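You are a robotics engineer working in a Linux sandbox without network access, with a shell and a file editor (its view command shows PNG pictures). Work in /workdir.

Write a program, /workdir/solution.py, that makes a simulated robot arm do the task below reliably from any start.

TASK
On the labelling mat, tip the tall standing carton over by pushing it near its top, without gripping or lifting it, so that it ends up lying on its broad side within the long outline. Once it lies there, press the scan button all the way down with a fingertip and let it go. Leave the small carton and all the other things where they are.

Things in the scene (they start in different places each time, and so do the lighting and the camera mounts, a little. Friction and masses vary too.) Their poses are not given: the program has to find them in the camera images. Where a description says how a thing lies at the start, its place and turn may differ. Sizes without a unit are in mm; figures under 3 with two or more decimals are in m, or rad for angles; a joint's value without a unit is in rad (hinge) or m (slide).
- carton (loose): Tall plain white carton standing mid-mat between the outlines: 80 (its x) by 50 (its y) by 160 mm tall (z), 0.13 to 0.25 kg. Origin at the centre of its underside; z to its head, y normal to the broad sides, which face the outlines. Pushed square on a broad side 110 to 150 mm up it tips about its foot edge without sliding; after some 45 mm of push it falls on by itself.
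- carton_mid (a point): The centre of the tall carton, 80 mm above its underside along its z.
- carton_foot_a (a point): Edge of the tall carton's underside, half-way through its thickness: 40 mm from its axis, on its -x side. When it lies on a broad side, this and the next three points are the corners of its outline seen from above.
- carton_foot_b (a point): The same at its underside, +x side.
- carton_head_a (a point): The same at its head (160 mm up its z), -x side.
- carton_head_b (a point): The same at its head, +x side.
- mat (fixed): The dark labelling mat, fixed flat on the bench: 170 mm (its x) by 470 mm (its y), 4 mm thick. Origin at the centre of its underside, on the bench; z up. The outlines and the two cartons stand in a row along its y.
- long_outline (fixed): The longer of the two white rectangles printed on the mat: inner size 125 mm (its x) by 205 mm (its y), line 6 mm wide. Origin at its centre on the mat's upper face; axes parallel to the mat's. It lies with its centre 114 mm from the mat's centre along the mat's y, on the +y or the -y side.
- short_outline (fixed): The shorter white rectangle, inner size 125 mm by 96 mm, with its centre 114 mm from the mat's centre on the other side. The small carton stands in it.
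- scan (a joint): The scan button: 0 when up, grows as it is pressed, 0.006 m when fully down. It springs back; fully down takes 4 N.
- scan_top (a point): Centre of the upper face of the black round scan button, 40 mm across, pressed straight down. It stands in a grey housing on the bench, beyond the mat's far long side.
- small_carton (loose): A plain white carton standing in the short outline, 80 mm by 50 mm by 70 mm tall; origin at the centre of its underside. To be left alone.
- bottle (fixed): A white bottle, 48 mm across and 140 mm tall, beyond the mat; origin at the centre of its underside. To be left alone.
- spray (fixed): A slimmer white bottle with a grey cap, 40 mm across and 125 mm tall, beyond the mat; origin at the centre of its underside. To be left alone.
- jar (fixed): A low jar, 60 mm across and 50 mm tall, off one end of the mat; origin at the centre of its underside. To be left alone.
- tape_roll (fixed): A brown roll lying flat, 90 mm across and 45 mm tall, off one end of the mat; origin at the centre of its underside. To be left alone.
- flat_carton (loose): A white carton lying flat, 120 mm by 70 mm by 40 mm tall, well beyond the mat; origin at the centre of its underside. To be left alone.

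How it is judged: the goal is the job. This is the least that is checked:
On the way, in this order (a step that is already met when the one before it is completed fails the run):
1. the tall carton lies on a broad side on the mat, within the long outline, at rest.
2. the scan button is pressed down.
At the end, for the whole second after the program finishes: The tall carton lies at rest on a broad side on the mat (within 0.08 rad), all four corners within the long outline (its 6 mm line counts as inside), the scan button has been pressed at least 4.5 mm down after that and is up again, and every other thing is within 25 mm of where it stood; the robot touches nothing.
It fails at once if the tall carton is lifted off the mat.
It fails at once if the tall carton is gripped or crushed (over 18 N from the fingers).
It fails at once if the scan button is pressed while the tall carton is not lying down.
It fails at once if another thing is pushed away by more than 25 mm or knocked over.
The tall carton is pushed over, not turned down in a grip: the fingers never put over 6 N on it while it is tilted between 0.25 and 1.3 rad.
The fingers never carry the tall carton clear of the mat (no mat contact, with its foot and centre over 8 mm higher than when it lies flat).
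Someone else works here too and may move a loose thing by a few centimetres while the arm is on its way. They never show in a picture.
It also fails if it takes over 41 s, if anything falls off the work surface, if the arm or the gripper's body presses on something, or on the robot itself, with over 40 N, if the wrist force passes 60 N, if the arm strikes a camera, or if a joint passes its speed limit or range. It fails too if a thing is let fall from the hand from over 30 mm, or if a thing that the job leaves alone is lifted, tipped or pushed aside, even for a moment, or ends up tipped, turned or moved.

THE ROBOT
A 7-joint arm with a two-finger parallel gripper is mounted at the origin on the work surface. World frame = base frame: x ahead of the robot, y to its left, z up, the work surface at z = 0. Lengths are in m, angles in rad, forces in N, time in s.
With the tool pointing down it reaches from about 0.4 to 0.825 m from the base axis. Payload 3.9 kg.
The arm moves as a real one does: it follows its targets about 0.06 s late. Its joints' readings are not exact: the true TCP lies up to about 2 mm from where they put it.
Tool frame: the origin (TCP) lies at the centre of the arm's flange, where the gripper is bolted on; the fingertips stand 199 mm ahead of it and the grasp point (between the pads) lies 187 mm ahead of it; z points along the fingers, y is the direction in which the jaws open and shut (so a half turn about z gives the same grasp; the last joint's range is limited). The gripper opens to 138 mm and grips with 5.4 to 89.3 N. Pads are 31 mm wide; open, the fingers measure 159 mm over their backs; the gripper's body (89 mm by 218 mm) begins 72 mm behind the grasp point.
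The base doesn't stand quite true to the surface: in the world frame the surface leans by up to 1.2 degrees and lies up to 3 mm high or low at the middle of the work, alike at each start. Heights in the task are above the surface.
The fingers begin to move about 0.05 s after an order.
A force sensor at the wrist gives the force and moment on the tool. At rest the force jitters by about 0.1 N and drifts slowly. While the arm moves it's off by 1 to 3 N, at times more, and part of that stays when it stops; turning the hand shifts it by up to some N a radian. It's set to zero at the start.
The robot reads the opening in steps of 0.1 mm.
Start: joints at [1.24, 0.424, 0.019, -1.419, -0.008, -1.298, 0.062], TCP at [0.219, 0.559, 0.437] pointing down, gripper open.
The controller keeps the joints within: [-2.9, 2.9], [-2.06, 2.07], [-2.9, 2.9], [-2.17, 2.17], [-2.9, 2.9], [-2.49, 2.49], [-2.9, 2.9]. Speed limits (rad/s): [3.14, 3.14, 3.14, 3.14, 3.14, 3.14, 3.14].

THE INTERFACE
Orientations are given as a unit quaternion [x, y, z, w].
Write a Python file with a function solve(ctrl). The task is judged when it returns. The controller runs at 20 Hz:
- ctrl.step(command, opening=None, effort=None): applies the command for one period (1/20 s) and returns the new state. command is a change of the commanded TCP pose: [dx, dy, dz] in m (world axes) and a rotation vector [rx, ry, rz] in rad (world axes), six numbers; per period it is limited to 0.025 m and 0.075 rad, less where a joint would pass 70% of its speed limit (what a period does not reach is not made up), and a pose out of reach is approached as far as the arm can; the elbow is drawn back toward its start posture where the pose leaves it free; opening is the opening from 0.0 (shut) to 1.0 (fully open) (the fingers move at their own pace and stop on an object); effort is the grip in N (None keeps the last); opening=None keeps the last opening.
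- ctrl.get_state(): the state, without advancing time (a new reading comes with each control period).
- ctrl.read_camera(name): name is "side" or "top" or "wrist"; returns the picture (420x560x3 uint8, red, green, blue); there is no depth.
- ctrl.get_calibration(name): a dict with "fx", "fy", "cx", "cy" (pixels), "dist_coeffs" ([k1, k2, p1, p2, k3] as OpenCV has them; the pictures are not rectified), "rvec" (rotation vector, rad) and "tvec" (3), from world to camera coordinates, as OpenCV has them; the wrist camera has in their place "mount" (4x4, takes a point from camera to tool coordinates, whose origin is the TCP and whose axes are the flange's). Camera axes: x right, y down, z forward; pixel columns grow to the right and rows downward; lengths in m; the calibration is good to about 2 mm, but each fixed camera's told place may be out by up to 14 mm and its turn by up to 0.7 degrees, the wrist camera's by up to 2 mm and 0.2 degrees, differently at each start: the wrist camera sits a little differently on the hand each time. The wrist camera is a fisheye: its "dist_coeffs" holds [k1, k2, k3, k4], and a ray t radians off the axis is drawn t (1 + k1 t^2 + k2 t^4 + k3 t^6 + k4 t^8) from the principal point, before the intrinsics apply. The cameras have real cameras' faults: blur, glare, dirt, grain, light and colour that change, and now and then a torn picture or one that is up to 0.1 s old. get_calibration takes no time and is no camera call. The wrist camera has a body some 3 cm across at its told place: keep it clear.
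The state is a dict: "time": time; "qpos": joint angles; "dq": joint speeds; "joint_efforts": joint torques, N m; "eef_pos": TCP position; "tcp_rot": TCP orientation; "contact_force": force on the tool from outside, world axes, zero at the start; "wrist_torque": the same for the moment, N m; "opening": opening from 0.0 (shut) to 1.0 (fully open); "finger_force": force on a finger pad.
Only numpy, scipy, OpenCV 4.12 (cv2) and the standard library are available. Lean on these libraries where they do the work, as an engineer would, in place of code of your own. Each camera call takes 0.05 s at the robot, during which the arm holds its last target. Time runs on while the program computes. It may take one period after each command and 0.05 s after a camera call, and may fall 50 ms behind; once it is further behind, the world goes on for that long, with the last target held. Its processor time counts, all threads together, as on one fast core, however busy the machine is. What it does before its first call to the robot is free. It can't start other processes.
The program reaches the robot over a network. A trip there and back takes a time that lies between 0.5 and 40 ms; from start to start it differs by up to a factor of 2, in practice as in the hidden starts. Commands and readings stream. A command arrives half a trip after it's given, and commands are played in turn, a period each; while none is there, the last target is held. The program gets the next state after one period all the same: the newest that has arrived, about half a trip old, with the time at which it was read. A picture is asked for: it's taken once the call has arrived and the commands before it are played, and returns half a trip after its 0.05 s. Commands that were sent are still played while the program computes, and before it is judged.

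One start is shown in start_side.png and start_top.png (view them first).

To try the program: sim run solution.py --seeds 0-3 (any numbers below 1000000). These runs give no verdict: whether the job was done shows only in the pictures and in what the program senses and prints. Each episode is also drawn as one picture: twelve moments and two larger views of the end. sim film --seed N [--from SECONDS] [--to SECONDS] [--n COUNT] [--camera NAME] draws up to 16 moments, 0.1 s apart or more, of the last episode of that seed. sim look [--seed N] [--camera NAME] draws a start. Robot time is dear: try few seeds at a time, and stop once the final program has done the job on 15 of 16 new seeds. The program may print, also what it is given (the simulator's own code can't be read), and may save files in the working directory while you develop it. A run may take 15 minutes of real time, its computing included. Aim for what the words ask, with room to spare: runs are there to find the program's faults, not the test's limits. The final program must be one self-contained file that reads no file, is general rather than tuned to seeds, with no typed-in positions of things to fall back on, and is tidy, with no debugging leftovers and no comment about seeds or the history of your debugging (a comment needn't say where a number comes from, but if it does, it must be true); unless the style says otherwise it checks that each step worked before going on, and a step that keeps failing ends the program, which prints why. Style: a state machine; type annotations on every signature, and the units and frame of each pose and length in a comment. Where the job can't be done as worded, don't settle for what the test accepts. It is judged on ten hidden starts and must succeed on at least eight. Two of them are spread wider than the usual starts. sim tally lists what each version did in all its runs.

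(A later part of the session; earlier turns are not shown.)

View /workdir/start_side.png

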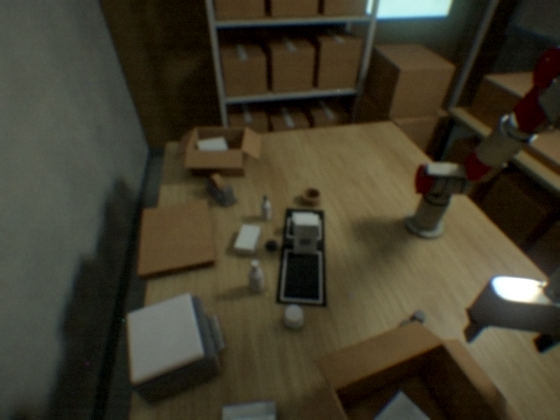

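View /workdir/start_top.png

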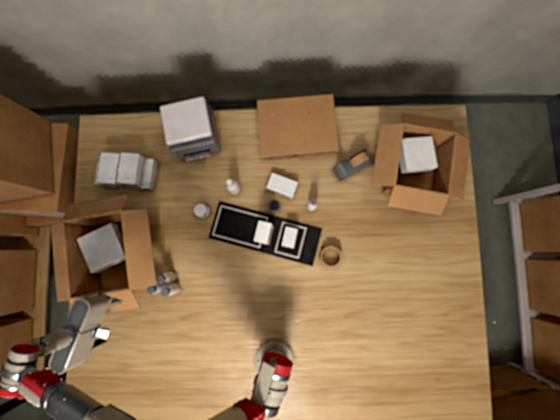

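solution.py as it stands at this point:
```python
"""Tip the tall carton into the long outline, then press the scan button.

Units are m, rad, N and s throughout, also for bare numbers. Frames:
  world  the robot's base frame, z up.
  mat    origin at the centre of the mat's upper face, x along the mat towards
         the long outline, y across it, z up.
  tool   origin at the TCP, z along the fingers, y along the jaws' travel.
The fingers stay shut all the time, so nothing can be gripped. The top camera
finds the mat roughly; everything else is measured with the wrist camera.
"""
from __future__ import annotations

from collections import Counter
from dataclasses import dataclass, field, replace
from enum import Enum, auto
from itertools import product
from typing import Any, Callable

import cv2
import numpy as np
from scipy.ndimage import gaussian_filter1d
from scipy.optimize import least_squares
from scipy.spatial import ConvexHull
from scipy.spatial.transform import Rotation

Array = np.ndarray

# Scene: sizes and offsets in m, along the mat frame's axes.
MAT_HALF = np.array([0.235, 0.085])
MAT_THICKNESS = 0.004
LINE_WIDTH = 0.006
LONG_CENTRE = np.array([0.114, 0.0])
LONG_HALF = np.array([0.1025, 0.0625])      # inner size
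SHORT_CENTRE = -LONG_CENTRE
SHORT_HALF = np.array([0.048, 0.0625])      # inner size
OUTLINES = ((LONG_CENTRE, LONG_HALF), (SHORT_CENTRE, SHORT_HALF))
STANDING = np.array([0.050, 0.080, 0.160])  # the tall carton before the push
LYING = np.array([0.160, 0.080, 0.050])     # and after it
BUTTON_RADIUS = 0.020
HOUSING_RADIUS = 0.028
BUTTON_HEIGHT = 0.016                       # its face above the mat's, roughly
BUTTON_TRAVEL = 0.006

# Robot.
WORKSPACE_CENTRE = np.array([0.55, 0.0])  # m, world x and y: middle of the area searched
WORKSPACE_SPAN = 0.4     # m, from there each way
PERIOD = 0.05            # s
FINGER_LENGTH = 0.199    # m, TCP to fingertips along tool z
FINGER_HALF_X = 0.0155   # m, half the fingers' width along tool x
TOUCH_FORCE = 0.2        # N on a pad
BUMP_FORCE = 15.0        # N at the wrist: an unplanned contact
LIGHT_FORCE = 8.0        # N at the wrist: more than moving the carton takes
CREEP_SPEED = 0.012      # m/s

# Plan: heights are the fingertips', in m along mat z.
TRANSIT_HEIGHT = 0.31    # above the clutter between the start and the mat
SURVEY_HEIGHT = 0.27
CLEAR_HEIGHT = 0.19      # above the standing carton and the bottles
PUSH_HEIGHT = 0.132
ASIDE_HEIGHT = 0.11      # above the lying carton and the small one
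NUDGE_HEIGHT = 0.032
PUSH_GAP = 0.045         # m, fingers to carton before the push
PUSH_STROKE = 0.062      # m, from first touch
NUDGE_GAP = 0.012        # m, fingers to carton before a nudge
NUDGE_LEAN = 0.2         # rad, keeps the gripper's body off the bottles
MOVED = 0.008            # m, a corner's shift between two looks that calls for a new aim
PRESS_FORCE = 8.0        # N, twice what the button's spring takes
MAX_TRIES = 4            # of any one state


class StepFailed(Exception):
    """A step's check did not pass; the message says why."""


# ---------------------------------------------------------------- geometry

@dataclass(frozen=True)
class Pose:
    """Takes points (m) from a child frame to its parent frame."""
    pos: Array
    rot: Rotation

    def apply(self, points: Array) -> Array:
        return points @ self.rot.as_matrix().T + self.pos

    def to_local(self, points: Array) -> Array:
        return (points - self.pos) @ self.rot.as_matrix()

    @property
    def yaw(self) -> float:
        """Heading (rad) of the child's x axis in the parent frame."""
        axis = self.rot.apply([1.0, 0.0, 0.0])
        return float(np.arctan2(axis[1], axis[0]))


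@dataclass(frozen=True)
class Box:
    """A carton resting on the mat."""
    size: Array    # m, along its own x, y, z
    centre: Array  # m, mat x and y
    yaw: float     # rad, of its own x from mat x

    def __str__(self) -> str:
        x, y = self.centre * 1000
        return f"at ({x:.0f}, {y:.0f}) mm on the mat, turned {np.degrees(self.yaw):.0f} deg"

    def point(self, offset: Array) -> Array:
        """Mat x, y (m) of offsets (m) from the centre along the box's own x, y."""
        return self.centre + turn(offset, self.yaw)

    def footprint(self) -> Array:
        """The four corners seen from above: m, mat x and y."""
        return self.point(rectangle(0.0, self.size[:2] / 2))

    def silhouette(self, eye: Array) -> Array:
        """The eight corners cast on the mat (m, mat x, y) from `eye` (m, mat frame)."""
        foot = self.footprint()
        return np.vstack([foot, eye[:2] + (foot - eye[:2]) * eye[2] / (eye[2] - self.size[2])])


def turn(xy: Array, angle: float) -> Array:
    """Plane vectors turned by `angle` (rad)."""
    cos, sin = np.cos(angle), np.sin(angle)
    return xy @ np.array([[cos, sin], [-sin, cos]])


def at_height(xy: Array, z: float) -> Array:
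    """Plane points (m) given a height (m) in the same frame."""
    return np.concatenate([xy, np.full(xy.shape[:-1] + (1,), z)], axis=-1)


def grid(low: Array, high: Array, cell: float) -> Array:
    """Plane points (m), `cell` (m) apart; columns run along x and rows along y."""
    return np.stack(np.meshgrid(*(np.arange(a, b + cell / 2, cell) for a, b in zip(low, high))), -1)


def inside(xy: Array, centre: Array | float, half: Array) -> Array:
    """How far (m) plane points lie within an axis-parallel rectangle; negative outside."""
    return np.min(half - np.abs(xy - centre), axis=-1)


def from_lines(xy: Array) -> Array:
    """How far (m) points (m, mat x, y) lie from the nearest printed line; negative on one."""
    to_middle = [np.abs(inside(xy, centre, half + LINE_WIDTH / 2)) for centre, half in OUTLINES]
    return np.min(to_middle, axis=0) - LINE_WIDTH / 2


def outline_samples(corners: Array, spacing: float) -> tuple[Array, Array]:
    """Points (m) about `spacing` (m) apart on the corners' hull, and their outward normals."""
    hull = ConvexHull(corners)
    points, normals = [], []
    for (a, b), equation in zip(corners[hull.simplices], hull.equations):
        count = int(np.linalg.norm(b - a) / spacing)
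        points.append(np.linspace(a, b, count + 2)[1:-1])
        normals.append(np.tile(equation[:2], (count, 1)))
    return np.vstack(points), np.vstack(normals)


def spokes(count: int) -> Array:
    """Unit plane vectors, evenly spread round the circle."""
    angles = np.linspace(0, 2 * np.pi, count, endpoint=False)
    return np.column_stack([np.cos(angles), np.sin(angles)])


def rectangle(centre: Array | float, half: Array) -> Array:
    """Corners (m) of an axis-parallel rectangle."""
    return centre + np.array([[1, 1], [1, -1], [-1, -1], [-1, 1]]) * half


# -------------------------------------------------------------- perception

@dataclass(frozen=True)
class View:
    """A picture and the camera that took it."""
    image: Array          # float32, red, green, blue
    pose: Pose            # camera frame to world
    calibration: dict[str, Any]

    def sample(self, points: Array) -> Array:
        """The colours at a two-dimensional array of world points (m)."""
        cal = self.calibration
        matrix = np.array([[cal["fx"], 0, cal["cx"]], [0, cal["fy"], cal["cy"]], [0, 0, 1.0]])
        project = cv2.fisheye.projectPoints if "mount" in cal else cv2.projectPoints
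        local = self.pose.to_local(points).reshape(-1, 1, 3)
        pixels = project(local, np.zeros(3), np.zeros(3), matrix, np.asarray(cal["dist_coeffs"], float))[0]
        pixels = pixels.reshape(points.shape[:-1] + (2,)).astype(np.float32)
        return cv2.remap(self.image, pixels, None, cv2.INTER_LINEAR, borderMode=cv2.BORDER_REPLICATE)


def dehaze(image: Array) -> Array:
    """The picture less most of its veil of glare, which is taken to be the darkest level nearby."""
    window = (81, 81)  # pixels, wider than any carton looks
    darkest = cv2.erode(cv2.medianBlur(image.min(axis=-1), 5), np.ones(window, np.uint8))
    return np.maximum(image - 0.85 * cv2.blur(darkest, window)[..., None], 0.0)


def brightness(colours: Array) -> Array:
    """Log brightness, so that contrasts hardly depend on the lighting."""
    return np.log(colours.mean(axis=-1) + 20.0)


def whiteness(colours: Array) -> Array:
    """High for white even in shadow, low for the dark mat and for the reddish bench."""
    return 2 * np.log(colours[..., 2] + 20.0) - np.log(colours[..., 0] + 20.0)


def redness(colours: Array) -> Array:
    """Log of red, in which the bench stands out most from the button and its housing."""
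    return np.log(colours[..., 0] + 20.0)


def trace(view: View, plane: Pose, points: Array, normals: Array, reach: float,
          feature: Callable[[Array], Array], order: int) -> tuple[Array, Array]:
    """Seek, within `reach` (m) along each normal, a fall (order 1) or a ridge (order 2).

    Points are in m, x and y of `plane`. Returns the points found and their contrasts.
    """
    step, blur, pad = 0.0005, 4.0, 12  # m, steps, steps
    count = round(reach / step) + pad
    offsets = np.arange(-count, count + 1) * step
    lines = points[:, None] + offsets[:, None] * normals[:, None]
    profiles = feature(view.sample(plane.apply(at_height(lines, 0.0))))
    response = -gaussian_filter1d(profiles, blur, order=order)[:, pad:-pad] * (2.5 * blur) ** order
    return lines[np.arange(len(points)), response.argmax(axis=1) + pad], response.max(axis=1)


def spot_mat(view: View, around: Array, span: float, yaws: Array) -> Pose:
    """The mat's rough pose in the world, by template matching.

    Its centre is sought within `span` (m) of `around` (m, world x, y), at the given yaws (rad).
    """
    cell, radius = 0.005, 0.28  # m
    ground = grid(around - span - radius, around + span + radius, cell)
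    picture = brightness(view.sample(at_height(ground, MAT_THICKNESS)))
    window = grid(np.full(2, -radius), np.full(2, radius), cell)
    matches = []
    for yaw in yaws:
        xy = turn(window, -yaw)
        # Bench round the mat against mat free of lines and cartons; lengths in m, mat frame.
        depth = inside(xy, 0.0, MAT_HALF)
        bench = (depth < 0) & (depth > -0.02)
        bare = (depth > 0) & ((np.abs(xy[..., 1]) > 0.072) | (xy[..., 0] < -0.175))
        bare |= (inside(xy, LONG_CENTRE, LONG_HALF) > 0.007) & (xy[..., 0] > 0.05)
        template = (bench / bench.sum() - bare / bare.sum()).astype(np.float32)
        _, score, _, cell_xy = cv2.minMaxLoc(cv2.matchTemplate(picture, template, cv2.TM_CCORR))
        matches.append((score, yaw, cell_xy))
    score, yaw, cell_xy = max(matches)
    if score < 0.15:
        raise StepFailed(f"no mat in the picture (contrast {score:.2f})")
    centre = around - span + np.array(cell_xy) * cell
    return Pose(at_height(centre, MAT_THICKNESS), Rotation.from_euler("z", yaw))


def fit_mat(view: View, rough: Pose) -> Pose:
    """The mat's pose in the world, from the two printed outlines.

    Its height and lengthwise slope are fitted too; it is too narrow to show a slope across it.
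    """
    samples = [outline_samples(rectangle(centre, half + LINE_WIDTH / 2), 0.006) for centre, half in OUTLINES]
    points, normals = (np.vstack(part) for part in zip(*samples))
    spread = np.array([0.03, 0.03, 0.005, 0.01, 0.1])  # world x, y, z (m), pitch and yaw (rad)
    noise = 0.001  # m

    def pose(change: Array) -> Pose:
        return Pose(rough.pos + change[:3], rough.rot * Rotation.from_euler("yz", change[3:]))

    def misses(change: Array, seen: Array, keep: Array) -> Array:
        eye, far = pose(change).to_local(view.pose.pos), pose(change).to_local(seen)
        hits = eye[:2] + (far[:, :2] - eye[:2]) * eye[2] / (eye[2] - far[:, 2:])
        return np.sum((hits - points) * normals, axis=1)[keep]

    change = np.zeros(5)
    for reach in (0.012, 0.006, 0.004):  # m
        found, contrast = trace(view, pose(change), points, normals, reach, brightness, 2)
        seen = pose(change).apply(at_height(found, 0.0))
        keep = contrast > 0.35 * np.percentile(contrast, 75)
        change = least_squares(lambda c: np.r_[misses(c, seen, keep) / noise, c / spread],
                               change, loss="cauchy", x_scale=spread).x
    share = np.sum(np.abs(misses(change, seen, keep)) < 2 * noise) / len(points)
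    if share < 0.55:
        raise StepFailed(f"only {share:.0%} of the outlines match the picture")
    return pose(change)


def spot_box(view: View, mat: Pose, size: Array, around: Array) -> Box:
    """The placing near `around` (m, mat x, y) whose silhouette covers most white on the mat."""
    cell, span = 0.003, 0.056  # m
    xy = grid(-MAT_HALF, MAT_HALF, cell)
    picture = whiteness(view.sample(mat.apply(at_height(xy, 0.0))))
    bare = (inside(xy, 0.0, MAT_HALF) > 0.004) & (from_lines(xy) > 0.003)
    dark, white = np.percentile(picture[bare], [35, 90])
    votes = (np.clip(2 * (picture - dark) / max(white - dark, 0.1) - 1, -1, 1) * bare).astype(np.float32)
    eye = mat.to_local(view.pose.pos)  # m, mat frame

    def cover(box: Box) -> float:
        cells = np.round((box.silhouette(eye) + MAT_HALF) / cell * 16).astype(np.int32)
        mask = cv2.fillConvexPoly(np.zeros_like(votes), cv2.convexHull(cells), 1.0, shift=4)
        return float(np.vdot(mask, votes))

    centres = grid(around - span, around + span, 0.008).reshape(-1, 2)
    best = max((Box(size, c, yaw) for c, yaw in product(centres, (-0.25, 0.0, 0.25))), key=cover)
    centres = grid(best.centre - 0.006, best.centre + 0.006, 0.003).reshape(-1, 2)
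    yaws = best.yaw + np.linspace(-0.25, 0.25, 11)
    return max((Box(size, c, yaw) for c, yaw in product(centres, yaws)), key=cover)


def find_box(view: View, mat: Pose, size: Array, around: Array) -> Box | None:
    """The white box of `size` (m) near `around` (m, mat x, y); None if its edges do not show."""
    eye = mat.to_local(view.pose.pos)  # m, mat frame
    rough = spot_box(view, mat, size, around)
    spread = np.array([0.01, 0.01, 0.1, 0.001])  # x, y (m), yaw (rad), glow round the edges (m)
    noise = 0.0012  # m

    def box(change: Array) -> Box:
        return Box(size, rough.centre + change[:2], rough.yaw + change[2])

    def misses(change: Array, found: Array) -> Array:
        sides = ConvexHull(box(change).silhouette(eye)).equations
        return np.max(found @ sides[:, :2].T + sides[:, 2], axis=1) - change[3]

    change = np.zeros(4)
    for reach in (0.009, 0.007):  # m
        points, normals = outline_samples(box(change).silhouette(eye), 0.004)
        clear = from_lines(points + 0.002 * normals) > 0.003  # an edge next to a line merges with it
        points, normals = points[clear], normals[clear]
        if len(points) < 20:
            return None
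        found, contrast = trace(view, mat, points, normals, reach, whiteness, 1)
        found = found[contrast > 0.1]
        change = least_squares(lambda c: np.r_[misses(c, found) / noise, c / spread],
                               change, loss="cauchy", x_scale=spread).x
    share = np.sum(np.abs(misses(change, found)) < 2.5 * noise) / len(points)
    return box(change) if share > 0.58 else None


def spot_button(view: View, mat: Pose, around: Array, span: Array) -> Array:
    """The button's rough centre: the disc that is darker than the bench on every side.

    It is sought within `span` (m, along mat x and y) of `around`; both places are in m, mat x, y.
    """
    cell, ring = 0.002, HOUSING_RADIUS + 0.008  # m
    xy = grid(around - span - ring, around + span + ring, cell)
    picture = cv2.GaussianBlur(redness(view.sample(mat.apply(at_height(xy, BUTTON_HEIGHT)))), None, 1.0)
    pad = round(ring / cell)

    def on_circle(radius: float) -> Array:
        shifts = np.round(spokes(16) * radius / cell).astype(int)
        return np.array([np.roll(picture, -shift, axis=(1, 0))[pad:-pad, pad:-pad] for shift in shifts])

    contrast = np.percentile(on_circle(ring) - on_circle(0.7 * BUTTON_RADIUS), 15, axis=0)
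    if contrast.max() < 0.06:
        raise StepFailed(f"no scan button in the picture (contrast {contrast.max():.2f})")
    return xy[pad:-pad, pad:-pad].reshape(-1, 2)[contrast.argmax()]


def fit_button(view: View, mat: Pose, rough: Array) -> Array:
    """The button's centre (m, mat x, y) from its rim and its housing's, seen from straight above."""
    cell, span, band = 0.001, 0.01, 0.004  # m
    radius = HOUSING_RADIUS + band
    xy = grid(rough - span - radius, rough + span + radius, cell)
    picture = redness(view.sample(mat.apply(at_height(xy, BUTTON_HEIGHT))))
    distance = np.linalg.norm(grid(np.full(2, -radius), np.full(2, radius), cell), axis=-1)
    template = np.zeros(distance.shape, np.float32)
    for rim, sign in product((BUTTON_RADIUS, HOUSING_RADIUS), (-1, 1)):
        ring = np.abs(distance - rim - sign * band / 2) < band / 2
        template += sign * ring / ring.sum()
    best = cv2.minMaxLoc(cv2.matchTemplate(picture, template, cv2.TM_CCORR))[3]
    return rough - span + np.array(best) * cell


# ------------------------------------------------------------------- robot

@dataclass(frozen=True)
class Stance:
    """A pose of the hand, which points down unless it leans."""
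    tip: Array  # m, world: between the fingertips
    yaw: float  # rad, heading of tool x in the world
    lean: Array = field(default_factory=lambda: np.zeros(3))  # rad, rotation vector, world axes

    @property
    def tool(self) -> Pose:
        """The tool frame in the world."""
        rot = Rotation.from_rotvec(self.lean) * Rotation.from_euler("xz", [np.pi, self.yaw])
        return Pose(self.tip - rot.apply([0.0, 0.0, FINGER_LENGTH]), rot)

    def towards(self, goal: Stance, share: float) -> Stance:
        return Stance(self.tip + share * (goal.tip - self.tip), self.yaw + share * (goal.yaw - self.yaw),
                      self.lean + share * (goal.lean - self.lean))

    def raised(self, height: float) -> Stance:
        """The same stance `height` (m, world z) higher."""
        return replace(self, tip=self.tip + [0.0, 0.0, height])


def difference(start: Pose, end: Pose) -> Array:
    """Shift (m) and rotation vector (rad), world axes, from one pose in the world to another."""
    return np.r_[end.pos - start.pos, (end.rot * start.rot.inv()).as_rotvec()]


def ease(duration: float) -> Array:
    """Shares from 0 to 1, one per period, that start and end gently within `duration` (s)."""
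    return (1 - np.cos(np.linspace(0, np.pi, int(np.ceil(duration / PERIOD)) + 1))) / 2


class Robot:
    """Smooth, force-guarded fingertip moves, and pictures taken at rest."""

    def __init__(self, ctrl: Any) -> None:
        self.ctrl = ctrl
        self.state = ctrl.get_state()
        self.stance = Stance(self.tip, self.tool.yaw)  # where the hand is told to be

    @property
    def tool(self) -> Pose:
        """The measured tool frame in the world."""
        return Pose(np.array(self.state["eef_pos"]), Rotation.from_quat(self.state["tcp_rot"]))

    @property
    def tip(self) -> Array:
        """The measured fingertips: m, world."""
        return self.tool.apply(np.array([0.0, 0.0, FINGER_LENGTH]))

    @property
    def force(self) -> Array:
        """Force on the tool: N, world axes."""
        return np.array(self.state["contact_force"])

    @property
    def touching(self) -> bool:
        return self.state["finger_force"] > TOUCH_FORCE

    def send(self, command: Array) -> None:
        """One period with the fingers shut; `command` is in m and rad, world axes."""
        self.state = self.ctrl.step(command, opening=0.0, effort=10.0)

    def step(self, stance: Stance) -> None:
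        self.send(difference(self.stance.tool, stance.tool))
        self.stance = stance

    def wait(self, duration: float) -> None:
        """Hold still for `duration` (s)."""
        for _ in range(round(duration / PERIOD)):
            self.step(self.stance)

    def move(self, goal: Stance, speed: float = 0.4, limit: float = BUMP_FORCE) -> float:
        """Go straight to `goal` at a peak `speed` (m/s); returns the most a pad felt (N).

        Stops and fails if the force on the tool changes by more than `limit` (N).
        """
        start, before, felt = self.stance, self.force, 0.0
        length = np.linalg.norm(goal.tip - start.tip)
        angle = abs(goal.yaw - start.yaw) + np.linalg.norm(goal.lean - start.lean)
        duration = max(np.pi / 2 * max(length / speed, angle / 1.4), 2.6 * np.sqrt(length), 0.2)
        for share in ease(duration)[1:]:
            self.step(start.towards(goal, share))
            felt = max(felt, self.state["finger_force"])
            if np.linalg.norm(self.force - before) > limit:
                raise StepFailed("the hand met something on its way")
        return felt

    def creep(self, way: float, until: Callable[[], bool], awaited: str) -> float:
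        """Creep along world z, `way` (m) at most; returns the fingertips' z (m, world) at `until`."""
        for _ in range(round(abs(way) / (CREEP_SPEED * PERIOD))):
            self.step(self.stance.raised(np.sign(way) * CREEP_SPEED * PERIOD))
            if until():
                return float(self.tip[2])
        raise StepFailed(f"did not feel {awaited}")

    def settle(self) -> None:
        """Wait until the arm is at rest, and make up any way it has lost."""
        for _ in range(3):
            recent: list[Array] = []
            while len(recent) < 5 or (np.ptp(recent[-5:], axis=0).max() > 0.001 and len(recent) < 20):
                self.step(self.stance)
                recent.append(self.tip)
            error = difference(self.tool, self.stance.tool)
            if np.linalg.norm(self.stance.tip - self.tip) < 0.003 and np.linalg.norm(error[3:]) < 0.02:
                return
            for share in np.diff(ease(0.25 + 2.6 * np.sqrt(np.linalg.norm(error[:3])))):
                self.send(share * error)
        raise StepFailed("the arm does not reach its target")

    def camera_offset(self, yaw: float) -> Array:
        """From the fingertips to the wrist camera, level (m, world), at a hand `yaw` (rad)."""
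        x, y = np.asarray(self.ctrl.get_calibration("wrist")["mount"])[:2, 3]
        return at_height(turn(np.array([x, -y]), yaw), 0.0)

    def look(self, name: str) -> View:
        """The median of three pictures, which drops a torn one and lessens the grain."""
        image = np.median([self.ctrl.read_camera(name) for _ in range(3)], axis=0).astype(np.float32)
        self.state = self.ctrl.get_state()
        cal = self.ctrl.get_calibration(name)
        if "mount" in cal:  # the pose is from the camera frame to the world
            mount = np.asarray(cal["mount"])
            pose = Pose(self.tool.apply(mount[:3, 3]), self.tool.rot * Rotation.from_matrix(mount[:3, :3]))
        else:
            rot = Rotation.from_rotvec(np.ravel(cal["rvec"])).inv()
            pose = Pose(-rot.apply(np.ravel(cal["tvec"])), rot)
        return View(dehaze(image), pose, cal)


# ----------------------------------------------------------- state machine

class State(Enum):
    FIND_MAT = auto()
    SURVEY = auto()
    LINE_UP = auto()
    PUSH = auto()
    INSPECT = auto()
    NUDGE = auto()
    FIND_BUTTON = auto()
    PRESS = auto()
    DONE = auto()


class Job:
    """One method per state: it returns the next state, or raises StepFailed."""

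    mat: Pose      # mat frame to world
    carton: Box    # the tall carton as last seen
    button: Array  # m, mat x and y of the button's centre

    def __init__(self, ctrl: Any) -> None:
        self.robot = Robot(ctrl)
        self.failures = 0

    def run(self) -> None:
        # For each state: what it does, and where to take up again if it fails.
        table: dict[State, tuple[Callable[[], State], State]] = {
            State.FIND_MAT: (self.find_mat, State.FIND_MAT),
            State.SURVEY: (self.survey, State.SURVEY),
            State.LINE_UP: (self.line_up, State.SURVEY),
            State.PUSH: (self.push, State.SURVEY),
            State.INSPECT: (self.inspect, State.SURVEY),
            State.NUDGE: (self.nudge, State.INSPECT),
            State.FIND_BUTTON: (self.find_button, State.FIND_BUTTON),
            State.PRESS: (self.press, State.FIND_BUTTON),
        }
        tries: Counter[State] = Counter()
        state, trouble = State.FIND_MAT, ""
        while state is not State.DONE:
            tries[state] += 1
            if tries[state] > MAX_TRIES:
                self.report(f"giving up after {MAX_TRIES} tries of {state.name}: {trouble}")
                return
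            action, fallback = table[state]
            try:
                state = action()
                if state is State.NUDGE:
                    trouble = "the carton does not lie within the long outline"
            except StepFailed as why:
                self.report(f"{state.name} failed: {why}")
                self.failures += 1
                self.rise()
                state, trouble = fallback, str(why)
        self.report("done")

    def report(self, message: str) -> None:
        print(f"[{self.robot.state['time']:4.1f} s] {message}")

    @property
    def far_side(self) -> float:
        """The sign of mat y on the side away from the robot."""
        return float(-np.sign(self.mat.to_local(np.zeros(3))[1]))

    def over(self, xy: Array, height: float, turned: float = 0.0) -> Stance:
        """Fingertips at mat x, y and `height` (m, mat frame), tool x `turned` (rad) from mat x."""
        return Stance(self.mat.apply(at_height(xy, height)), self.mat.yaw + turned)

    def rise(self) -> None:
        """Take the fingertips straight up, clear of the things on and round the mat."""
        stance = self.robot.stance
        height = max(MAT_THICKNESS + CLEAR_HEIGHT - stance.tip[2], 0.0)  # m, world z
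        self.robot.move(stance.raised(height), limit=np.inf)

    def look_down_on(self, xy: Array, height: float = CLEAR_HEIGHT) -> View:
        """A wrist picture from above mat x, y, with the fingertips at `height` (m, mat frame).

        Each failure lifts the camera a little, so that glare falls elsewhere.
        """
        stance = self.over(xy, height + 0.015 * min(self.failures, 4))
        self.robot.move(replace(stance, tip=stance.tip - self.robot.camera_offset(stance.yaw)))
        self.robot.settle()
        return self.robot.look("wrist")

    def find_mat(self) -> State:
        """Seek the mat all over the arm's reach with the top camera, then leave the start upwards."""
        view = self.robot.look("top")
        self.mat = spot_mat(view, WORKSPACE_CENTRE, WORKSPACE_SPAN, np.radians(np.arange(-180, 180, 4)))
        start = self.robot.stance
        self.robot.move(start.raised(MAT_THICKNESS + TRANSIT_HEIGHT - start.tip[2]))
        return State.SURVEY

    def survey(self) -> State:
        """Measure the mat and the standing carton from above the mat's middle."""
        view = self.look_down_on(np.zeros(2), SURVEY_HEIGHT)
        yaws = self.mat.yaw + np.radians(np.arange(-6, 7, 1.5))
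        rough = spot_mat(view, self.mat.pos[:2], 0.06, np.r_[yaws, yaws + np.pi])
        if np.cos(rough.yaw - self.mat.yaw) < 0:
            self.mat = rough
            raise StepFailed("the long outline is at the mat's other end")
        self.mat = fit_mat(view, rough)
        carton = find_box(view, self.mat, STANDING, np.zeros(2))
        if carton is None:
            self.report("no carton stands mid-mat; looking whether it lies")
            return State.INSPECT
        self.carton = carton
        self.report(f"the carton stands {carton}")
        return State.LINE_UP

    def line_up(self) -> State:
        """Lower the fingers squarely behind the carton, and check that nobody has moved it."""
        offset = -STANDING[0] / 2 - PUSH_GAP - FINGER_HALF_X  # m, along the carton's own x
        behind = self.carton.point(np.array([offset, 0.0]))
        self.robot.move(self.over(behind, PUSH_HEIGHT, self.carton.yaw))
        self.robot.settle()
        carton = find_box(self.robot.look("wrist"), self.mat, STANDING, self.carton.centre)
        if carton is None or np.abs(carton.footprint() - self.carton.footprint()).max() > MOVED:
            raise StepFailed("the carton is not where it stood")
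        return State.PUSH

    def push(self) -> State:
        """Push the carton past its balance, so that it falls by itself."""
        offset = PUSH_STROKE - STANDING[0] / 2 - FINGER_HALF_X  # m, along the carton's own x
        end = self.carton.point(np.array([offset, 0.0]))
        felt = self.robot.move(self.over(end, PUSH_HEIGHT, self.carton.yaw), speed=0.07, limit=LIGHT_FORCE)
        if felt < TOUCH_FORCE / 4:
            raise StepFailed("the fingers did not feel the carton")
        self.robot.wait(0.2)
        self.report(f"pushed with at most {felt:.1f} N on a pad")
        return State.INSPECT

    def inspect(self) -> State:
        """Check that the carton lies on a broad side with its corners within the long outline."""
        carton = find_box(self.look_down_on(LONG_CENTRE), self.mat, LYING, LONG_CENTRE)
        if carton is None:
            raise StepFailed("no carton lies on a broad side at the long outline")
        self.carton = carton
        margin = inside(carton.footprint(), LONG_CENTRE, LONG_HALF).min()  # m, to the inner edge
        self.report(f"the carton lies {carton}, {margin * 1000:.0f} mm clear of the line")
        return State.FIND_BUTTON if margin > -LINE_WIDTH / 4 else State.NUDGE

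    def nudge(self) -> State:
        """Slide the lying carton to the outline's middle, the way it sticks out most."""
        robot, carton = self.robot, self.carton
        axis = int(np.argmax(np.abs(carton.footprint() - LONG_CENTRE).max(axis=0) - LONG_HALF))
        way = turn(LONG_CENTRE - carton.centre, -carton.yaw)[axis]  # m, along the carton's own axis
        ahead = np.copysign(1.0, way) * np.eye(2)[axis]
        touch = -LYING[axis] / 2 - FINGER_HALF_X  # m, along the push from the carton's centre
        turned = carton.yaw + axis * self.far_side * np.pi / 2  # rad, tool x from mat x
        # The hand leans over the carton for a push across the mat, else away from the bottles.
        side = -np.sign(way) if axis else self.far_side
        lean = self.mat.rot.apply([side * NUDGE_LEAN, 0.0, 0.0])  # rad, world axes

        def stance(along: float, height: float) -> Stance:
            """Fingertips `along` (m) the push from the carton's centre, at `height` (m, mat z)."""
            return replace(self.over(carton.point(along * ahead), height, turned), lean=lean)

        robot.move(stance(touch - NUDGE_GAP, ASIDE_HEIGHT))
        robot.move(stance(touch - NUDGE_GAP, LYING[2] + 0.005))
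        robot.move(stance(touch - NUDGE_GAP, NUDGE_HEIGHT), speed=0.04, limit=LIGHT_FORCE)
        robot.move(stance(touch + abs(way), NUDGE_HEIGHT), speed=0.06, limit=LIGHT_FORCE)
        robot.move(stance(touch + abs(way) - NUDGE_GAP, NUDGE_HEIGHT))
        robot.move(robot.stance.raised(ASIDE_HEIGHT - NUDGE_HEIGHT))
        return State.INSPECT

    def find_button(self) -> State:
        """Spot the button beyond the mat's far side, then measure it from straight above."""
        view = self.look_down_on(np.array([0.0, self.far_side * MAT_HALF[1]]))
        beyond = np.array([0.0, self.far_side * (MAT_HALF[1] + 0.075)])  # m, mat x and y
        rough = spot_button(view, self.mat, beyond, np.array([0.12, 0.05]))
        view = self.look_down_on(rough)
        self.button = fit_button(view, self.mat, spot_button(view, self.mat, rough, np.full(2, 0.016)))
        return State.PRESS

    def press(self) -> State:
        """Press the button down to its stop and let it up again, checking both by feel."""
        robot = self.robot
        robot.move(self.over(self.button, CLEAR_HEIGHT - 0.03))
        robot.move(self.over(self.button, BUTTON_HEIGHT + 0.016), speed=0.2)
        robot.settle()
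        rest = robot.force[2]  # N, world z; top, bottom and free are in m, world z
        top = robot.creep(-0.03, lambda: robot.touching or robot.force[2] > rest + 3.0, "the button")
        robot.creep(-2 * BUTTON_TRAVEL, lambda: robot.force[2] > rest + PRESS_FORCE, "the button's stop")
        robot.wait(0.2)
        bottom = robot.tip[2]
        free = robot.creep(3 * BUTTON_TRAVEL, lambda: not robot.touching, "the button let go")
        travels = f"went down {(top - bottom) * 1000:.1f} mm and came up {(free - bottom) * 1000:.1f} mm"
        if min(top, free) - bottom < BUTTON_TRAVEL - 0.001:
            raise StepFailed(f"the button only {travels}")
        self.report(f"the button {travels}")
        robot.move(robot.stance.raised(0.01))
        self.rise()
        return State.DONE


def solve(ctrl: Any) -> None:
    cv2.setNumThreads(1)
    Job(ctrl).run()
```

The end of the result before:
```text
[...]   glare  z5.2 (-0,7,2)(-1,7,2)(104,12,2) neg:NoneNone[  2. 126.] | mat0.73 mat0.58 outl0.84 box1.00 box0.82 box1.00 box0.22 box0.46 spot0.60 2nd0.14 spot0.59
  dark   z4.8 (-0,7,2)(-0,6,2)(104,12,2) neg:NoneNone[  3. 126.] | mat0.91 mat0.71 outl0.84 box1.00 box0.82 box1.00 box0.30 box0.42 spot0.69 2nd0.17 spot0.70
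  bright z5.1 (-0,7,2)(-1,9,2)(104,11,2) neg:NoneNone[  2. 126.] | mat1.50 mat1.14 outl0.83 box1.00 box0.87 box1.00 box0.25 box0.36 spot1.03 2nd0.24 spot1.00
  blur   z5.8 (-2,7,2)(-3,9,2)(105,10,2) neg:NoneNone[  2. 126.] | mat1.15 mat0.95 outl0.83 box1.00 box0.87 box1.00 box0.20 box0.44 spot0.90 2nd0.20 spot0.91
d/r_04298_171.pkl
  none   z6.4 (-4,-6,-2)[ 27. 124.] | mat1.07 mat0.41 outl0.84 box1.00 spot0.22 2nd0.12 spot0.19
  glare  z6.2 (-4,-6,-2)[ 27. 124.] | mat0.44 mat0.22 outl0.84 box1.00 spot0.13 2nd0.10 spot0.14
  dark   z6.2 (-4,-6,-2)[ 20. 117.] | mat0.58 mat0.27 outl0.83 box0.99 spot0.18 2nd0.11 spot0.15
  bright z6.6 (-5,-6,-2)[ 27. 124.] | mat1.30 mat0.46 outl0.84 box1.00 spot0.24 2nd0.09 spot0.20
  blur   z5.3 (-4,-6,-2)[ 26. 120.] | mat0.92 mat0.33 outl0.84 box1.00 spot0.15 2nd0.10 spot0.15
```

```bash
cd /workdir; python3 - <<'E'
s=open('solution.py').read()
s=s.replace('''    """Log of red, in which the bench stands out most from the button and its housing."""
    return np.log(colours[..., 0] + 20.0)''','''    """High for the reddish bench even in shadow, low for the button and its grey housing."""
    return 2 * np.log(colours[..., 0] + 20.0) - np.log(colours[..., 2] + 20.0)''')
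open('solution.py','w').write(s)
E
python3 t6.py | sed -E 's/ z.*\[/ [/; s/mat[0-9].*(spot[0-9.]+ 2nd)/\1/' | paste - - - | column -t -s$'\t'
```

```text
bash: column: command not found
```

```bash
cd /workdir; python3 t6.py | sed -E 's/ z.*\[/ [/; s/mat[0-9].*(spot[0-9.]+ 2nd)/\1/' | paste - - -
```

```text
d/r_04277_423.pkl	  none   [   8. -127.] | spot0.94 2nd0.08 spot1.08	  glare  [   9. -127.] | spot0.68 2nd0.06 spot0.77
  dark   [   8. -126.] | spot0.79 2nd0.06 spot0.86	  bright [   6. -127.] | spot0.66 2nd0.02 spot0.72	  blur   [   8. -126.] | spot0.89 2nd0.08 spot1.03
d/r_08277_438.pkl	  none   [ 18. 135.] | spot1.51 2nd0.13 spot1.40	  glare  [ 18. 135.] | spot0.77 2nd0.08 spot0.87
  dark   [ 18. 136.] | spot0.96 2nd0.15 spot1.03	  bright [ 18. 135.] | spot1.71 2nd0.14 spot1.51	  blur   [ 18. 135.] | spot1.58 2nd0.16 spot1.39
d/r_04164_454.pkl	  none   [-49. 133.] | spot1.45 2nd0.15 spot1.39	  glare  [-49. 132.] | spot0.96 2nd0.11 spot0.94
  dark   [-48. 133.] | spot1.09 2nd0.12 spot1.08	  bright [-50. 132.] | spot1.25 2nd0.08 spot1.24	  blur   [-48. 133.] | spot1.39 2nd0.18 spot1.33
d/r_06081_467.pkl	  none   [-46. 133.] | spot1.20 2nd0.25 spot1.14	  glare  [-45. 133.] | spot0.70 2nd0.18 spot0.70
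  dark   [-45. 133.] | spot0.87 2nd0.24 spot0.85	  bright [-46. 133.] | spot1.31 2nd0.27 spot1.24	  blur   [-47. 133.] | spot1.21 2nd0.27 spot1.16
d/r_04930_418.pkl	  none   [  -1. -134.] | spot1.02 2nd0.38 spot1.14	  glare  [  -1. -134.] | spot0.67 2nd0.31 spot0.74
  dark   [  -1. -133.] | spot0.84 2nd0.27 spot0.89	  bright [   1. -135.] | spot0.81 2nd0.16 spot1.03	  blur   [   1. -133.] | spot0.94 2nd0.33 spot1.11
d/r_07377_412.pkl	  none   [   7. -135.] | spot0.85 2nd0.34 spot1.21	  glare  [   7. -135.] | spot0.55 2nd0.25 spot0.64
  dark   [   4. -137.] | spot0.65 2nd0.30 spot0.76	  bright [   7. -135.] | spot0.93 2nd0.28 spot1.35	  blur   [   6. -135.] | spot0.84 2nd0.31 spot1.19
d/r_07377_734.pkl	  none   [   7. -133.] | spot0.98 2nd0.22 spot1.04	  glare  [   7. -133.] | spot0.65 2nd0.17 spot0.70
  dark   [   7. -133.] | spot0.72 2nd0.21 spot0.79	  bright [   7. -133.] | spot1.06 2nd0.21 spot1.12	  blur   [   7. -132.] | spot0.94 2nd0.24 spot0.97
d/r_06081_689.pkl	  none   [-47. 133.] | spot1.14 2nd0.22 spot1.18	  glare  [-47. 133.] | spot0.66 2nd0.16 spot0.72
  dark   [-47. 133.] | spot0.85 2nd0.19 spot0.90	  bright [-47. 133.] | spot1.25 2nd0.23 spot1.29	  blur   [-48. 133.] | spot1.16 2nd0.23 spot1.16
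d/r_03287_479.pkl	  none   [  2. 126.] | spot1.34 2nd0.12 spot1.32	  glare  [  2. 126.] | spot0.85 2nd0.10 spot0.87
  dark   [  3. 126.] | spot0.97 2nd0.15 spot1.01	  bright [  2. 126.] | spot1.45 2nd0.12 spot1.42	  blur   [  2. 126.] | spot1.30 2nd0.15 spot1.33
d/r_04298_171.pkl	  none   [ 27. 124.] | spot0.32 2nd0.15 spot0.31	  glare  [ 27. 124.] | spot0.22 2nd0.11 spot0.23
  dark   [ 19. 118.] | spot0.32 2nd0.15 spot0.31	  bright [ 27. 122.] | spot0.35 2nd0.08 spot0.33	  blur   [ 26. 121.] | spot0.25 2nd0.11 spot0.25
```

```bash
cd /workdir; sed -i 's/contrast.max() < 0.06:/contrast.max() < 0.1:/' solution.py; (cat solution.py; echo "SPOIL=[0.101,0.033]"; cat hook.py rec.py) > dev_a.py; sim run dev_a.py --seeds 28
python3 - <<'E'
import pickle,glob,os,numpy as np
f=sorted(glob.glob('d/r_*'),key=os.path.getmtime)[-1]
S,P=pickle.load(open(f,'rb')); q=np.array([s['qpos'] for c,s in S]); print(q.min(0).round(2),q.max(0).round(2))
E
awk 'length>115' solution.py
```

```bash
cd /workdir; sed -n 1,380p solution.py
```

```text
seed 28: ran (40.54 s, 0.54 s of it while the program computed)
  peaks (forces smoothed over 0.04 s; joint_speed as a share of its limit): {'wrist_N': 14.9, 'joint_speed': 0.44}
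  printed:
    [ 6.6 s] the carton stands at (-4, -6) mm on the mat, turned -2 deg
    [11.1 s] pushed with at most 0.3 N on a pad
    [12.4 s] the carton lies at (98, -8) mm on the mat, turned -2 deg, 6 mm clear of the line
    [18.5 s] spoiled
    [21.0 s] the carton lies at (101, 34) mm on the mat, turned -2 deg, -14 mm clear of the line
    [29.4 s] the carton lies at (99, -3) mm on the mat, turned -2 deg, 6 mm clear of the line
    [37.9 s] the button went down 6.3 mm and came up 6.6 mm
    [39.2 s] done
    d/r_04298_742.pkl
seed 28 drawn, picture: /workdir/pics/film_15_28.png
1 run
[ 0.    0.16 -0.47 -2.14 -0.1  -1.47  0.06] [ 1.24  0.61  0.03 -1.27  0.14 -0.43  2.29]
```

```text
"""Tip the tall carton into the long outline, then press the scan button.

Units are m, rad, N and s throughout, also for bare numbers. Frames:
  world  the robot's base frame, z up.
  mat    origin at the centre of the mat's upper face, x along the mat towards
         the long outline, y across it, z up.
  tool   origin at the TCP, z along the fingers, y along the jaws' travel.
The fingers stay shut all the time, so nothing can be gripped. The top camera
finds the mat roughly; everything else is measured with the wrist camera.
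"""
from __future__ import annotations

from collections import Counter
from dataclasses import dataclass, field, replace
from enum import Enum, auto
from itertools import product
from typing import Any, Callable

import cv2
import numpy as np
from scipy.ndimage import gaussian_filter1d
from scipy.optimize import least_squares
from scipy.spatial import ConvexHull
from scipy.spatial.transform import Rotation

Array = np.ndarray

# Scene: sizes and offsets in m, along the mat frame's axes.
MAT_HALF = np.array([0.235, 0.085])
MAT_THICKNESS = 0.004
LINE_WIDTH = 0.006
LONG_CENTRE = np.array([0.114, 0.0])
LONG_HALF = np.array([0.1025, 0.0625])      # inner size
SHORT_CENTRE = -LONG_CENTRE
SHORT_HALF = np.array([0.048, 0.0625])      # inner size
OUTLINES = ((LONG_CENTRE, LONG_HALF), (SHORT_CENTRE, SHORT_HALF))
STANDING = np.array([0.050, 0.080, 0.160])  # the tall carton before the push
LYING = np.array([0.160, 0.080, 0.050])     # and after it
BUTTON_RADIUS = 0.020
HOUSING_RADIUS = 0.028
BUTTON_HEIGHT = 0.016                       # its face above the mat's, roughly
BUTTON_TRAVEL = 0.006

# Robot.
WORKSPACE_CENTRE = np.array([0.55, 0.0])  # m, world x and y: middle of the area searched
WORKSPACE_SPAN = 0.4     # m, from there each way
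PERIOD = 0.05            # s
FINGER_LENGTH = 0.199    # m, TCP to fingertips along tool z
FINGER_HALF_X = 0.0155   # m, half the fingers' width along tool x
TOUCH_FORCE = 0.2        # N on a pad
BUMP_FORCE = 15.0        # N at the wrist: an unplanned contact
LIGHT_FORCE = 8.0        # N at the wrist: more than moving the carton takes
CREEP_SPEED = 0.012      # m/s

# Plan: heights are the fingertips', in m along mat z.
TRANSIT_HEIGHT = 0.31    # above the clutter between the start and the mat
SURVEY_HEIGHT = 0.27
CLEAR_HEIGHT = 0.19      # above the standing carton and the bottles
PUSH_HEIGHT = 0.132
ASIDE_HEIGHT = 0.11      # above the lying carton and the small one
NUDGE_HEIGHT = 0.032
PUSH_GAP = 0.045         # m, fingers to carton before the push
PUSH_STROKE = 0.062      # m, from first touch
NUDGE_GAP = 0.012        # m, fingers to carton before a nudge
NUDGE_LEAN = 0.2         # rad, keeps the gripper's body off the bottles
MOVED = 0.008            # m, a corner's shift between two looks that calls for a new aim
PRESS_FORCE = 8.0        # N, twice what the button's spring takes
MAX_TRIES = 4            # of any one state


class StepFailed(Exception):
    """A step's check did not pass; the message says why."""


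# ---------------------------------------------------------------- geometry

@dataclass(frozen=True)
class Pose:
    """Takes points (m) from a child frame to its parent frame."""
    pos: Array
    rot: Rotation

    def apply(self, points: Array) -> Array:
        return points @ self.rot.as_matrix().T + self.pos

    def to_local(self, points: Array) -> Array:
        return (points - self.pos) @ self.rot.as_matrix()

    @property
    def yaw(self) -> float:
        """Heading (rad) of the child's x axis in the parent frame."""
        axis = self.rot.apply([1.0, 0.0, 0.0])
        return float(np.arctan2(axis[1], axis[0]))


@dataclass(frozen=True)
class Box:
    """A carton resting on the mat."""
    size: Array    # m, along its own x, y, z
    centre: Array  # m, mat x and y
    yaw: float     # rad, of its own x from mat x

    def __str__(self) -> str:
        x, y = self.centre * 1000
        return f"at ({x:.0f}, {y:.0f}) mm on the mat, turned {np.degrees(self.yaw):.0f} deg"

    def point(self, offset: Array) -> Array:
        """Mat x, y (m) of offsets (m) from the centre along the box's own x, y."""
        return self.centre + turn(offset, self.yaw)

    def footprint(self) -> Array:
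        """The four corners seen from above: m, mat x and y."""
        return self.point(rectangle(0.0, self.size[:2] / 2))

    def silhouette(self, eye: Array) -> Array:
        """The eight corners cast on the mat (m, mat x, y) from `eye` (m, mat frame)."""
        foot = self.footprint()
        return np.vstack([foot, eye[:2] + (foot - eye[:2]) * eye[2] / (eye[2] - self.size[2])])


def turn(xy: Array, angle: float) -> Array:
    """Plane vectors turned by `angle` (rad)."""
    cos, sin = np.cos(angle), np.sin(angle)
    return xy @ np.array([[cos, sin], [-sin, cos]])


def at_height(xy: Array, z: float) -> Array:
    """Plane points (m) given a height (m) in the same frame."""
    return np.concatenate([xy, np.full(xy.shape[:-1] + (1,), z)], axis=-1)


def grid(low: Array, high: Array, cell: float) -> Array:
    """Plane points (m), `cell` (m) apart; columns run along x and rows along y."""
    return np.stack(np.meshgrid(*(np.arange(a, b + cell / 2, cell) for a, b in zip(low, high))), -1)


def inside(xy: Array, centre: Array | float, half: Array) -> Array:
    """How far (m) plane points lie within an axis-parallel rectangle; negative outside."""
    return np.min(half - np.abs(xy - centre), axis=-1)


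def from_lines(xy: Array) -> Array:
    """How far (m) points (m, mat x, y) lie from the nearest printed line; negative on one."""
    to_middle = [np.abs(inside(xy, centre, half + LINE_WIDTH / 2)) for centre, half in OUTLINES]
    return np.min(to_middle, axis=0) - LINE_WIDTH / 2


def outline_samples(corners: Array, spacing: float) -> tuple[Array, Array]:
    """Points (m) about `spacing` (m) apart on the corners' hull, and their outward normals."""
    hull = ConvexHull(corners)
    points, normals = [], []
    for (a, b), equation in zip(corners[hull.simplices], hull.equations):
        count = int(np.linalg.norm(b - a) / spacing)
        points.append(np.linspace(a, b, count + 2)[1:-1])
        normals.append(np.tile(equation[:2], (count, 1)))
    return np.vstack(points), np.vstack(normals)


def spokes(count: int) -> Array:
    """Unit plane vectors, evenly spread round the circle."""
    angles = np.linspace(0, 2 * np.pi, count, endpoint=False)
    return np.column_stack([np.cos(angles), np.sin(angles)])


def rectangle(centre: Array | float, half: Array) -> Array:
    """Corners (m) of an axis-parallel rectangle."""
    return centre + np.array([[1, 1], [1, -1], [-1, -1], [-1, 1]]) * half


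# -------------------------------------------------------------- perception

@dataclass(frozen=True)
class View:
    """A picture and the camera that took it."""
    image: Array          # float32, red, green, blue
    pose: Pose            # camera frame to world
    calibration: dict[str, Any]

    def sample(self, points: Array) -> Array:
        """The colours at a two-dimensional array of world points (m)."""
        cal = self.calibration
        matrix = np.array([[cal["fx"], 0, cal["cx"]], [0, cal["fy"], cal["cy"]], [0, 0, 1.0]])
        project = cv2.fisheye.projectPoints if "mount" in cal else cv2.projectPoints
        local = self.pose.to_local(points).reshape(-1, 1, 3)
        pixels = project(local, np.zeros(3), np.zeros(3), matrix, np.asarray(cal["dist_coeffs"], float))[0]
        pixels = pixels.reshape(points.shape[:-1] + (2,)).astype(np.float32)
        return cv2.remap(self.image, pixels, None, cv2.INTER_LINEAR, borderMode=cv2.BORDER_REPLICATE)


def dehaze(image: Array) -> Array:
    """The picture less most of its veil of glare, which is taken to be the darkest level nearby."""
    window = (81, 81)  # pixels, wider than any carton looks
    darkest = cv2.erode(cv2.medianBlur(image.min(axis=-1), 5), np.ones(window, np.uint8))
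    return np.maximum(image - 0.85 * cv2.blur(darkest, window)[..., None], 0.0)


def brightness(colours: Array) -> Array:
    """Log brightness, so that contrasts hardly depend on the lighting."""
    return np.log(colours.mean(axis=-1) + 20.0)


def whiteness(colours: Array) -> Array:
    """High for white even in shadow, low for the dark mat and for the reddish bench."""
    return 2 * np.log(colours[..., 2] + 20.0) - np.log(colours[..., 0] + 20.0)


def redness(colours: Array) -> Array:
    """High for the reddish bench even in shadow, low for the button and its grey housing."""
    return 2 * np.log(colours[..., 0] + 20.0) - np.log(colours[..., 2] + 20.0)


def trace(view: View, plane: Pose, points: Array, normals: Array, reach: float,
          feature: Callable[[Array], Array], order: int) -> tuple[Array, Array]:
    """Seek, within `reach` (m) along each normal, a fall (order 1) or a ridge (order 2).

    Points are in m, x and y of `plane`. Returns the points found and their contrasts.
    """
    step, blur, pad = 0.0005, 4.0, 12  # m, steps, steps
    count = round(reach / step) + pad
    offsets = np.arange(-count, count + 1) * step
    lines = points[:, None] + offsets[:, None] * normals[:, None]
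    profiles = feature(view.sample(plane.apply(at_height(lines, 0.0))))
    response = -gaussian_filter1d(profiles, blur, order=order)[:, pad:-pad] * (2.5 * blur) ** order
    return lines[np.arange(len(points)), response.argmax(axis=1) + pad], response.max(axis=1)


def spot_mat(view: View, around: Array, span: float, yaws: Array) -> Pose:
    """The mat's rough pose in the world, by template matching.

    Its centre is sought within `span` (m) of `around` (m, world x, y), at the given yaws (rad).
    """
    cell, radius = 0.005, 0.28  # m
    ground = grid(around - span - radius, around + span + radius, cell)
    picture = brightness(view.sample(at_height(ground, MAT_THICKNESS)))
    window = grid(np.full(2, -radius), np.full(2, radius), cell)
    matches = []
    for yaw in yaws:
        xy = turn(window, -yaw)
        # Bench round the mat against mat free of lines and cartons; lengths in m, mat frame.
        depth = inside(xy, 0.0, MAT_HALF)
        bench = (depth < 0) & (depth > -0.02)
        bare = (depth > 0) & ((np.abs(xy[..., 1]) > 0.072) | (xy[..., 0] < -0.175))
        bare |= (inside(xy, LONG_CENTRE, LONG_HALF) > 0.007) & (xy[..., 0] > 0.05)
        template = (bench / bench.sum() - bare / bare.sum()).astype(np.float32)
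        _, score, _, cell_xy = cv2.minMaxLoc(cv2.matchTemplate(picture, template, cv2.TM_CCORR))
        matches.append((score, yaw, cell_xy))
    score, yaw, cell_xy = max(matches)
    if score < 0.15:
        raise StepFailed(f"no mat in the picture (contrast {score:.2f})")
    centre = around - span + np.array(cell_xy) * cell
    return Pose(at_height(centre, MAT_THICKNESS), Rotation.from_euler("z", yaw))


def fit_mat(view: View, rough: Pose) -> Pose:
    """The mat's pose in the world, from the two printed outlines.

    Its height and lengthwise slope are fitted too; it is too narrow to show a slope across it.
    """
    samples = [outline_samples(rectangle(centre, half + LINE_WIDTH / 2), 0.006) for centre, half in OUTLINES]
    points, normals = (np.vstack(part) for part in zip(*samples))
    spread = np.array([0.03, 0.03, 0.005, 0.01, 0.1])  # world x, y, z (m), pitch and yaw (rad)
    noise = 0.001  # m

    def pose(change: Array) -> Pose:
        return Pose(rough.pos + change[:3], rough.rot * Rotation.from_euler("yz", change[3:]))

    def misses(change: Array, seen: Array, keep: Array) -> Array:
        eye, far = pose(change).to_local(view.pose.pos), pose(change).to_local(seen)
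        hits = eye[:2] + (far[:, :2] - eye[:2]) * eye[2] / (eye[2] - far[:, 2:])
        return np.sum((hits - points) * normals, axis=1)[keep]

    change = np.zeros(5)
    for reach in (0.012, 0.006, 0.004):  # m
        found, contrast = trace(view, pose(change), points, normals, reach, brightness, 2)
        seen = pose(change).apply(at_height(found, 0.0))
        keep = contrast > 0.35 * np.percentile(contrast, 75)
        change = least_squares(lambda c: np.r_[misses(c, seen, keep) / noise, c / spread],
                               change, loss="cauchy", x_scale=spread).x
    share = np.sum(np.abs(misses(change, seen, keep)) < 2 * noise) / len(points)
    if share < 0.55:
        raise StepFailed(f"only {share:.0%} of the outlines match the picture")
    return pose(change)


def spot_box(view: View, mat: Pose, size: Array, around: Array) -> Box:
    """The placing near `around` (m, mat x, y) whose silhouette covers most white on the mat."""
    cell, span = 0.003, 0.056  # m
    xy = grid(-MAT_HALF, MAT_HALF, cell)
    picture = whiteness(view.sample(mat.apply(at_height(xy, 0.0))))
    bare = (inside(xy, 0.0, MAT_HALF) > 0.004) & (from_lines(xy) > 0.003)
    dark, white = np.percentile(picture[bare], [35, 90])
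    votes = (np.clip(2 * (picture - dark) / max(white - dark, 0.1) - 1, -1, 1) * bare).astype(np.float32)
    eye = mat.to_local(view.pose.pos)  # m, mat frame

    def cover(box: Box) -> float:
        cells = np.round((box.silhouette(eye) + MAT_HALF) / cell * 16).astype(np.int32)
        mask = cv2.fillConvexPoly(np.zeros_like(votes), cv2.convexHull(cells), 1.0, shift=4)
        return float(np.vdot(mask, votes))

    centres = grid(around - span, around + span, 0.008).reshape(-1, 2)
    best = max((Box(size, c, yaw) for c, yaw in product(centres, (-0.25, 0.0, 0.25))), key=cover)
    centres = grid(best.centre - 0.006, best.centre + 0.006, 0.003).reshape(-1, 2)
    yaws = best.yaw + np.linspace(-0.25, 0.25, 11)
    return max((Box(size, c, yaw) for c, yaw in product(centres, yaws)), key=cover)


def find_box(view: View, mat: Pose, size: Array, around: Array) -> Box | None:
    """The white box of `size` (m) near `around` (m, mat x, y); None if its edges do not show."""
    eye = mat.to_local(view.pose.pos)  # m, mat frame
    rough = spot_box(view, mat, size, around)
    spread = np.array([0.01, 0.01, 0.1, 0.001])  # x, y (m), yaw (rad), glow round the edges (m)
    noise = 0.0012  # m

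    def box(change: Array) -> Box:
        return Box(size, rough.centre + change[:2], rough.yaw + change[2])

    def misses(change: Array, found: Array) -> Array:
        sides = ConvexHull(box(change).silhouette(eye)).equations
        return np.max(found @ sides[:, :2].T + sides[:, 2], axis=1) - change[3]

    change = np.zeros(4)
    for reach in (0.009, 0.007):  # m
        points, normals = outline_samples(box(change).silhouette(eye), 0.004)
        clear = from_lines(points + 0.002 * normals) > 0.003  # an edge next to a line merges with it
        points, normals = points[clear], normals[clear]
        if len(points) < 20:
            return None
        found, contrast = trace(view, mat, points, normals, reach, whiteness, 1)
        found = found[contrast > 0.1]
        change = least_squares(lambda c: np.r_[misses(c, found) / noise, c / spread],
                               change, loss="cauchy", x_scale=spread).x
    share = np.sum(np.abs(misses(change, found)) < 2.5 * noise) / len(points)
    return box(change) if share > 0.58 else None


def spot_button(view: View, mat: Pose, around: Array, span: Array) -> Array:
    """The button's rough centre: the disc that is darker than the bench on every side.

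    It is sought within `span` (m, along mat x and y) of `around`; both places are in m, mat x, y.
    """
    cell, ring = 0.002, HOUSING_RADIUS + 0.008  # m
    xy = grid(around - span - ring, around + span + ring, cell)
    picture = cv2.GaussianBlur(redness(view.sample(mat.apply(at_height(xy, BUTTON_HEIGHT)))), None, 1.0)
    pad = round(ring / cell)

    def on_circle(radius: float) -> Array:
        shifts = np.round(spokes(16) * radius / cell).astype(int)
        return np.array([np.roll(picture, -shift, axis=(1, 0))[pad:-pad, pad:-pad] for shift in shifts])

    contrast = np.percentile(on_circle(ring) - on_circle(0.7 * BUTTON_RADIUS), 15, axis=0)
    if contrast.max() < 0.1:
        raise StepFailed(f"no scan button in the picture (contrast {contrast.max():.2f})")
    return xy[pad:-pad, pad:-pad].reshape(-1, 2)[contrast.argmax()]


def fit_button(view: View, mat: Pose, rough: Array) -> Array:
    """The button's centre (m, mat x, y) from its rim and its housing's, seen from straight above."""
    cell, span, band = 0.001, 0.01, 0.004  # m
    radius = HOUSING_RADIUS + band
    xy = grid(rough - span - radius, rough + span + radius, cell)
    picture = redness(view.sample(mat.apply(at_height(xy, BUTTON_HEIGHT))))
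    distance = np.linalg.norm(grid(np.full(2, -radius), np.full(2, radius), cell), axis=-1)
    template = np.zeros(distance.shape, np.float32)
    for rim, sign in product((BUTTON_RADIUS, HOUSING_RADIUS), (-1, 1)):
        ring = np.abs(distance - rim - sign * band / 2) < band / 2
        template += sign * ring / ring.sum()
    best = cv2.minMaxLoc(cv2.matchTemplate(picture, template, cv2.TM_CCORR))[3]
    return rough - span + np.array(best) * cell


# ------------------------------------------------------------------- robot

@dataclass(frozen=True)
class Stance:
    """A pose of the hand, which points down unless it leans."""
    tip: Array  # m, world: between the fingertips
    yaw: float  # rad, heading of tool x in the world
    lean: Array = field(default_factory=lambda: np.zeros(3))  # rad, rotation vector, world axes

    @property
```

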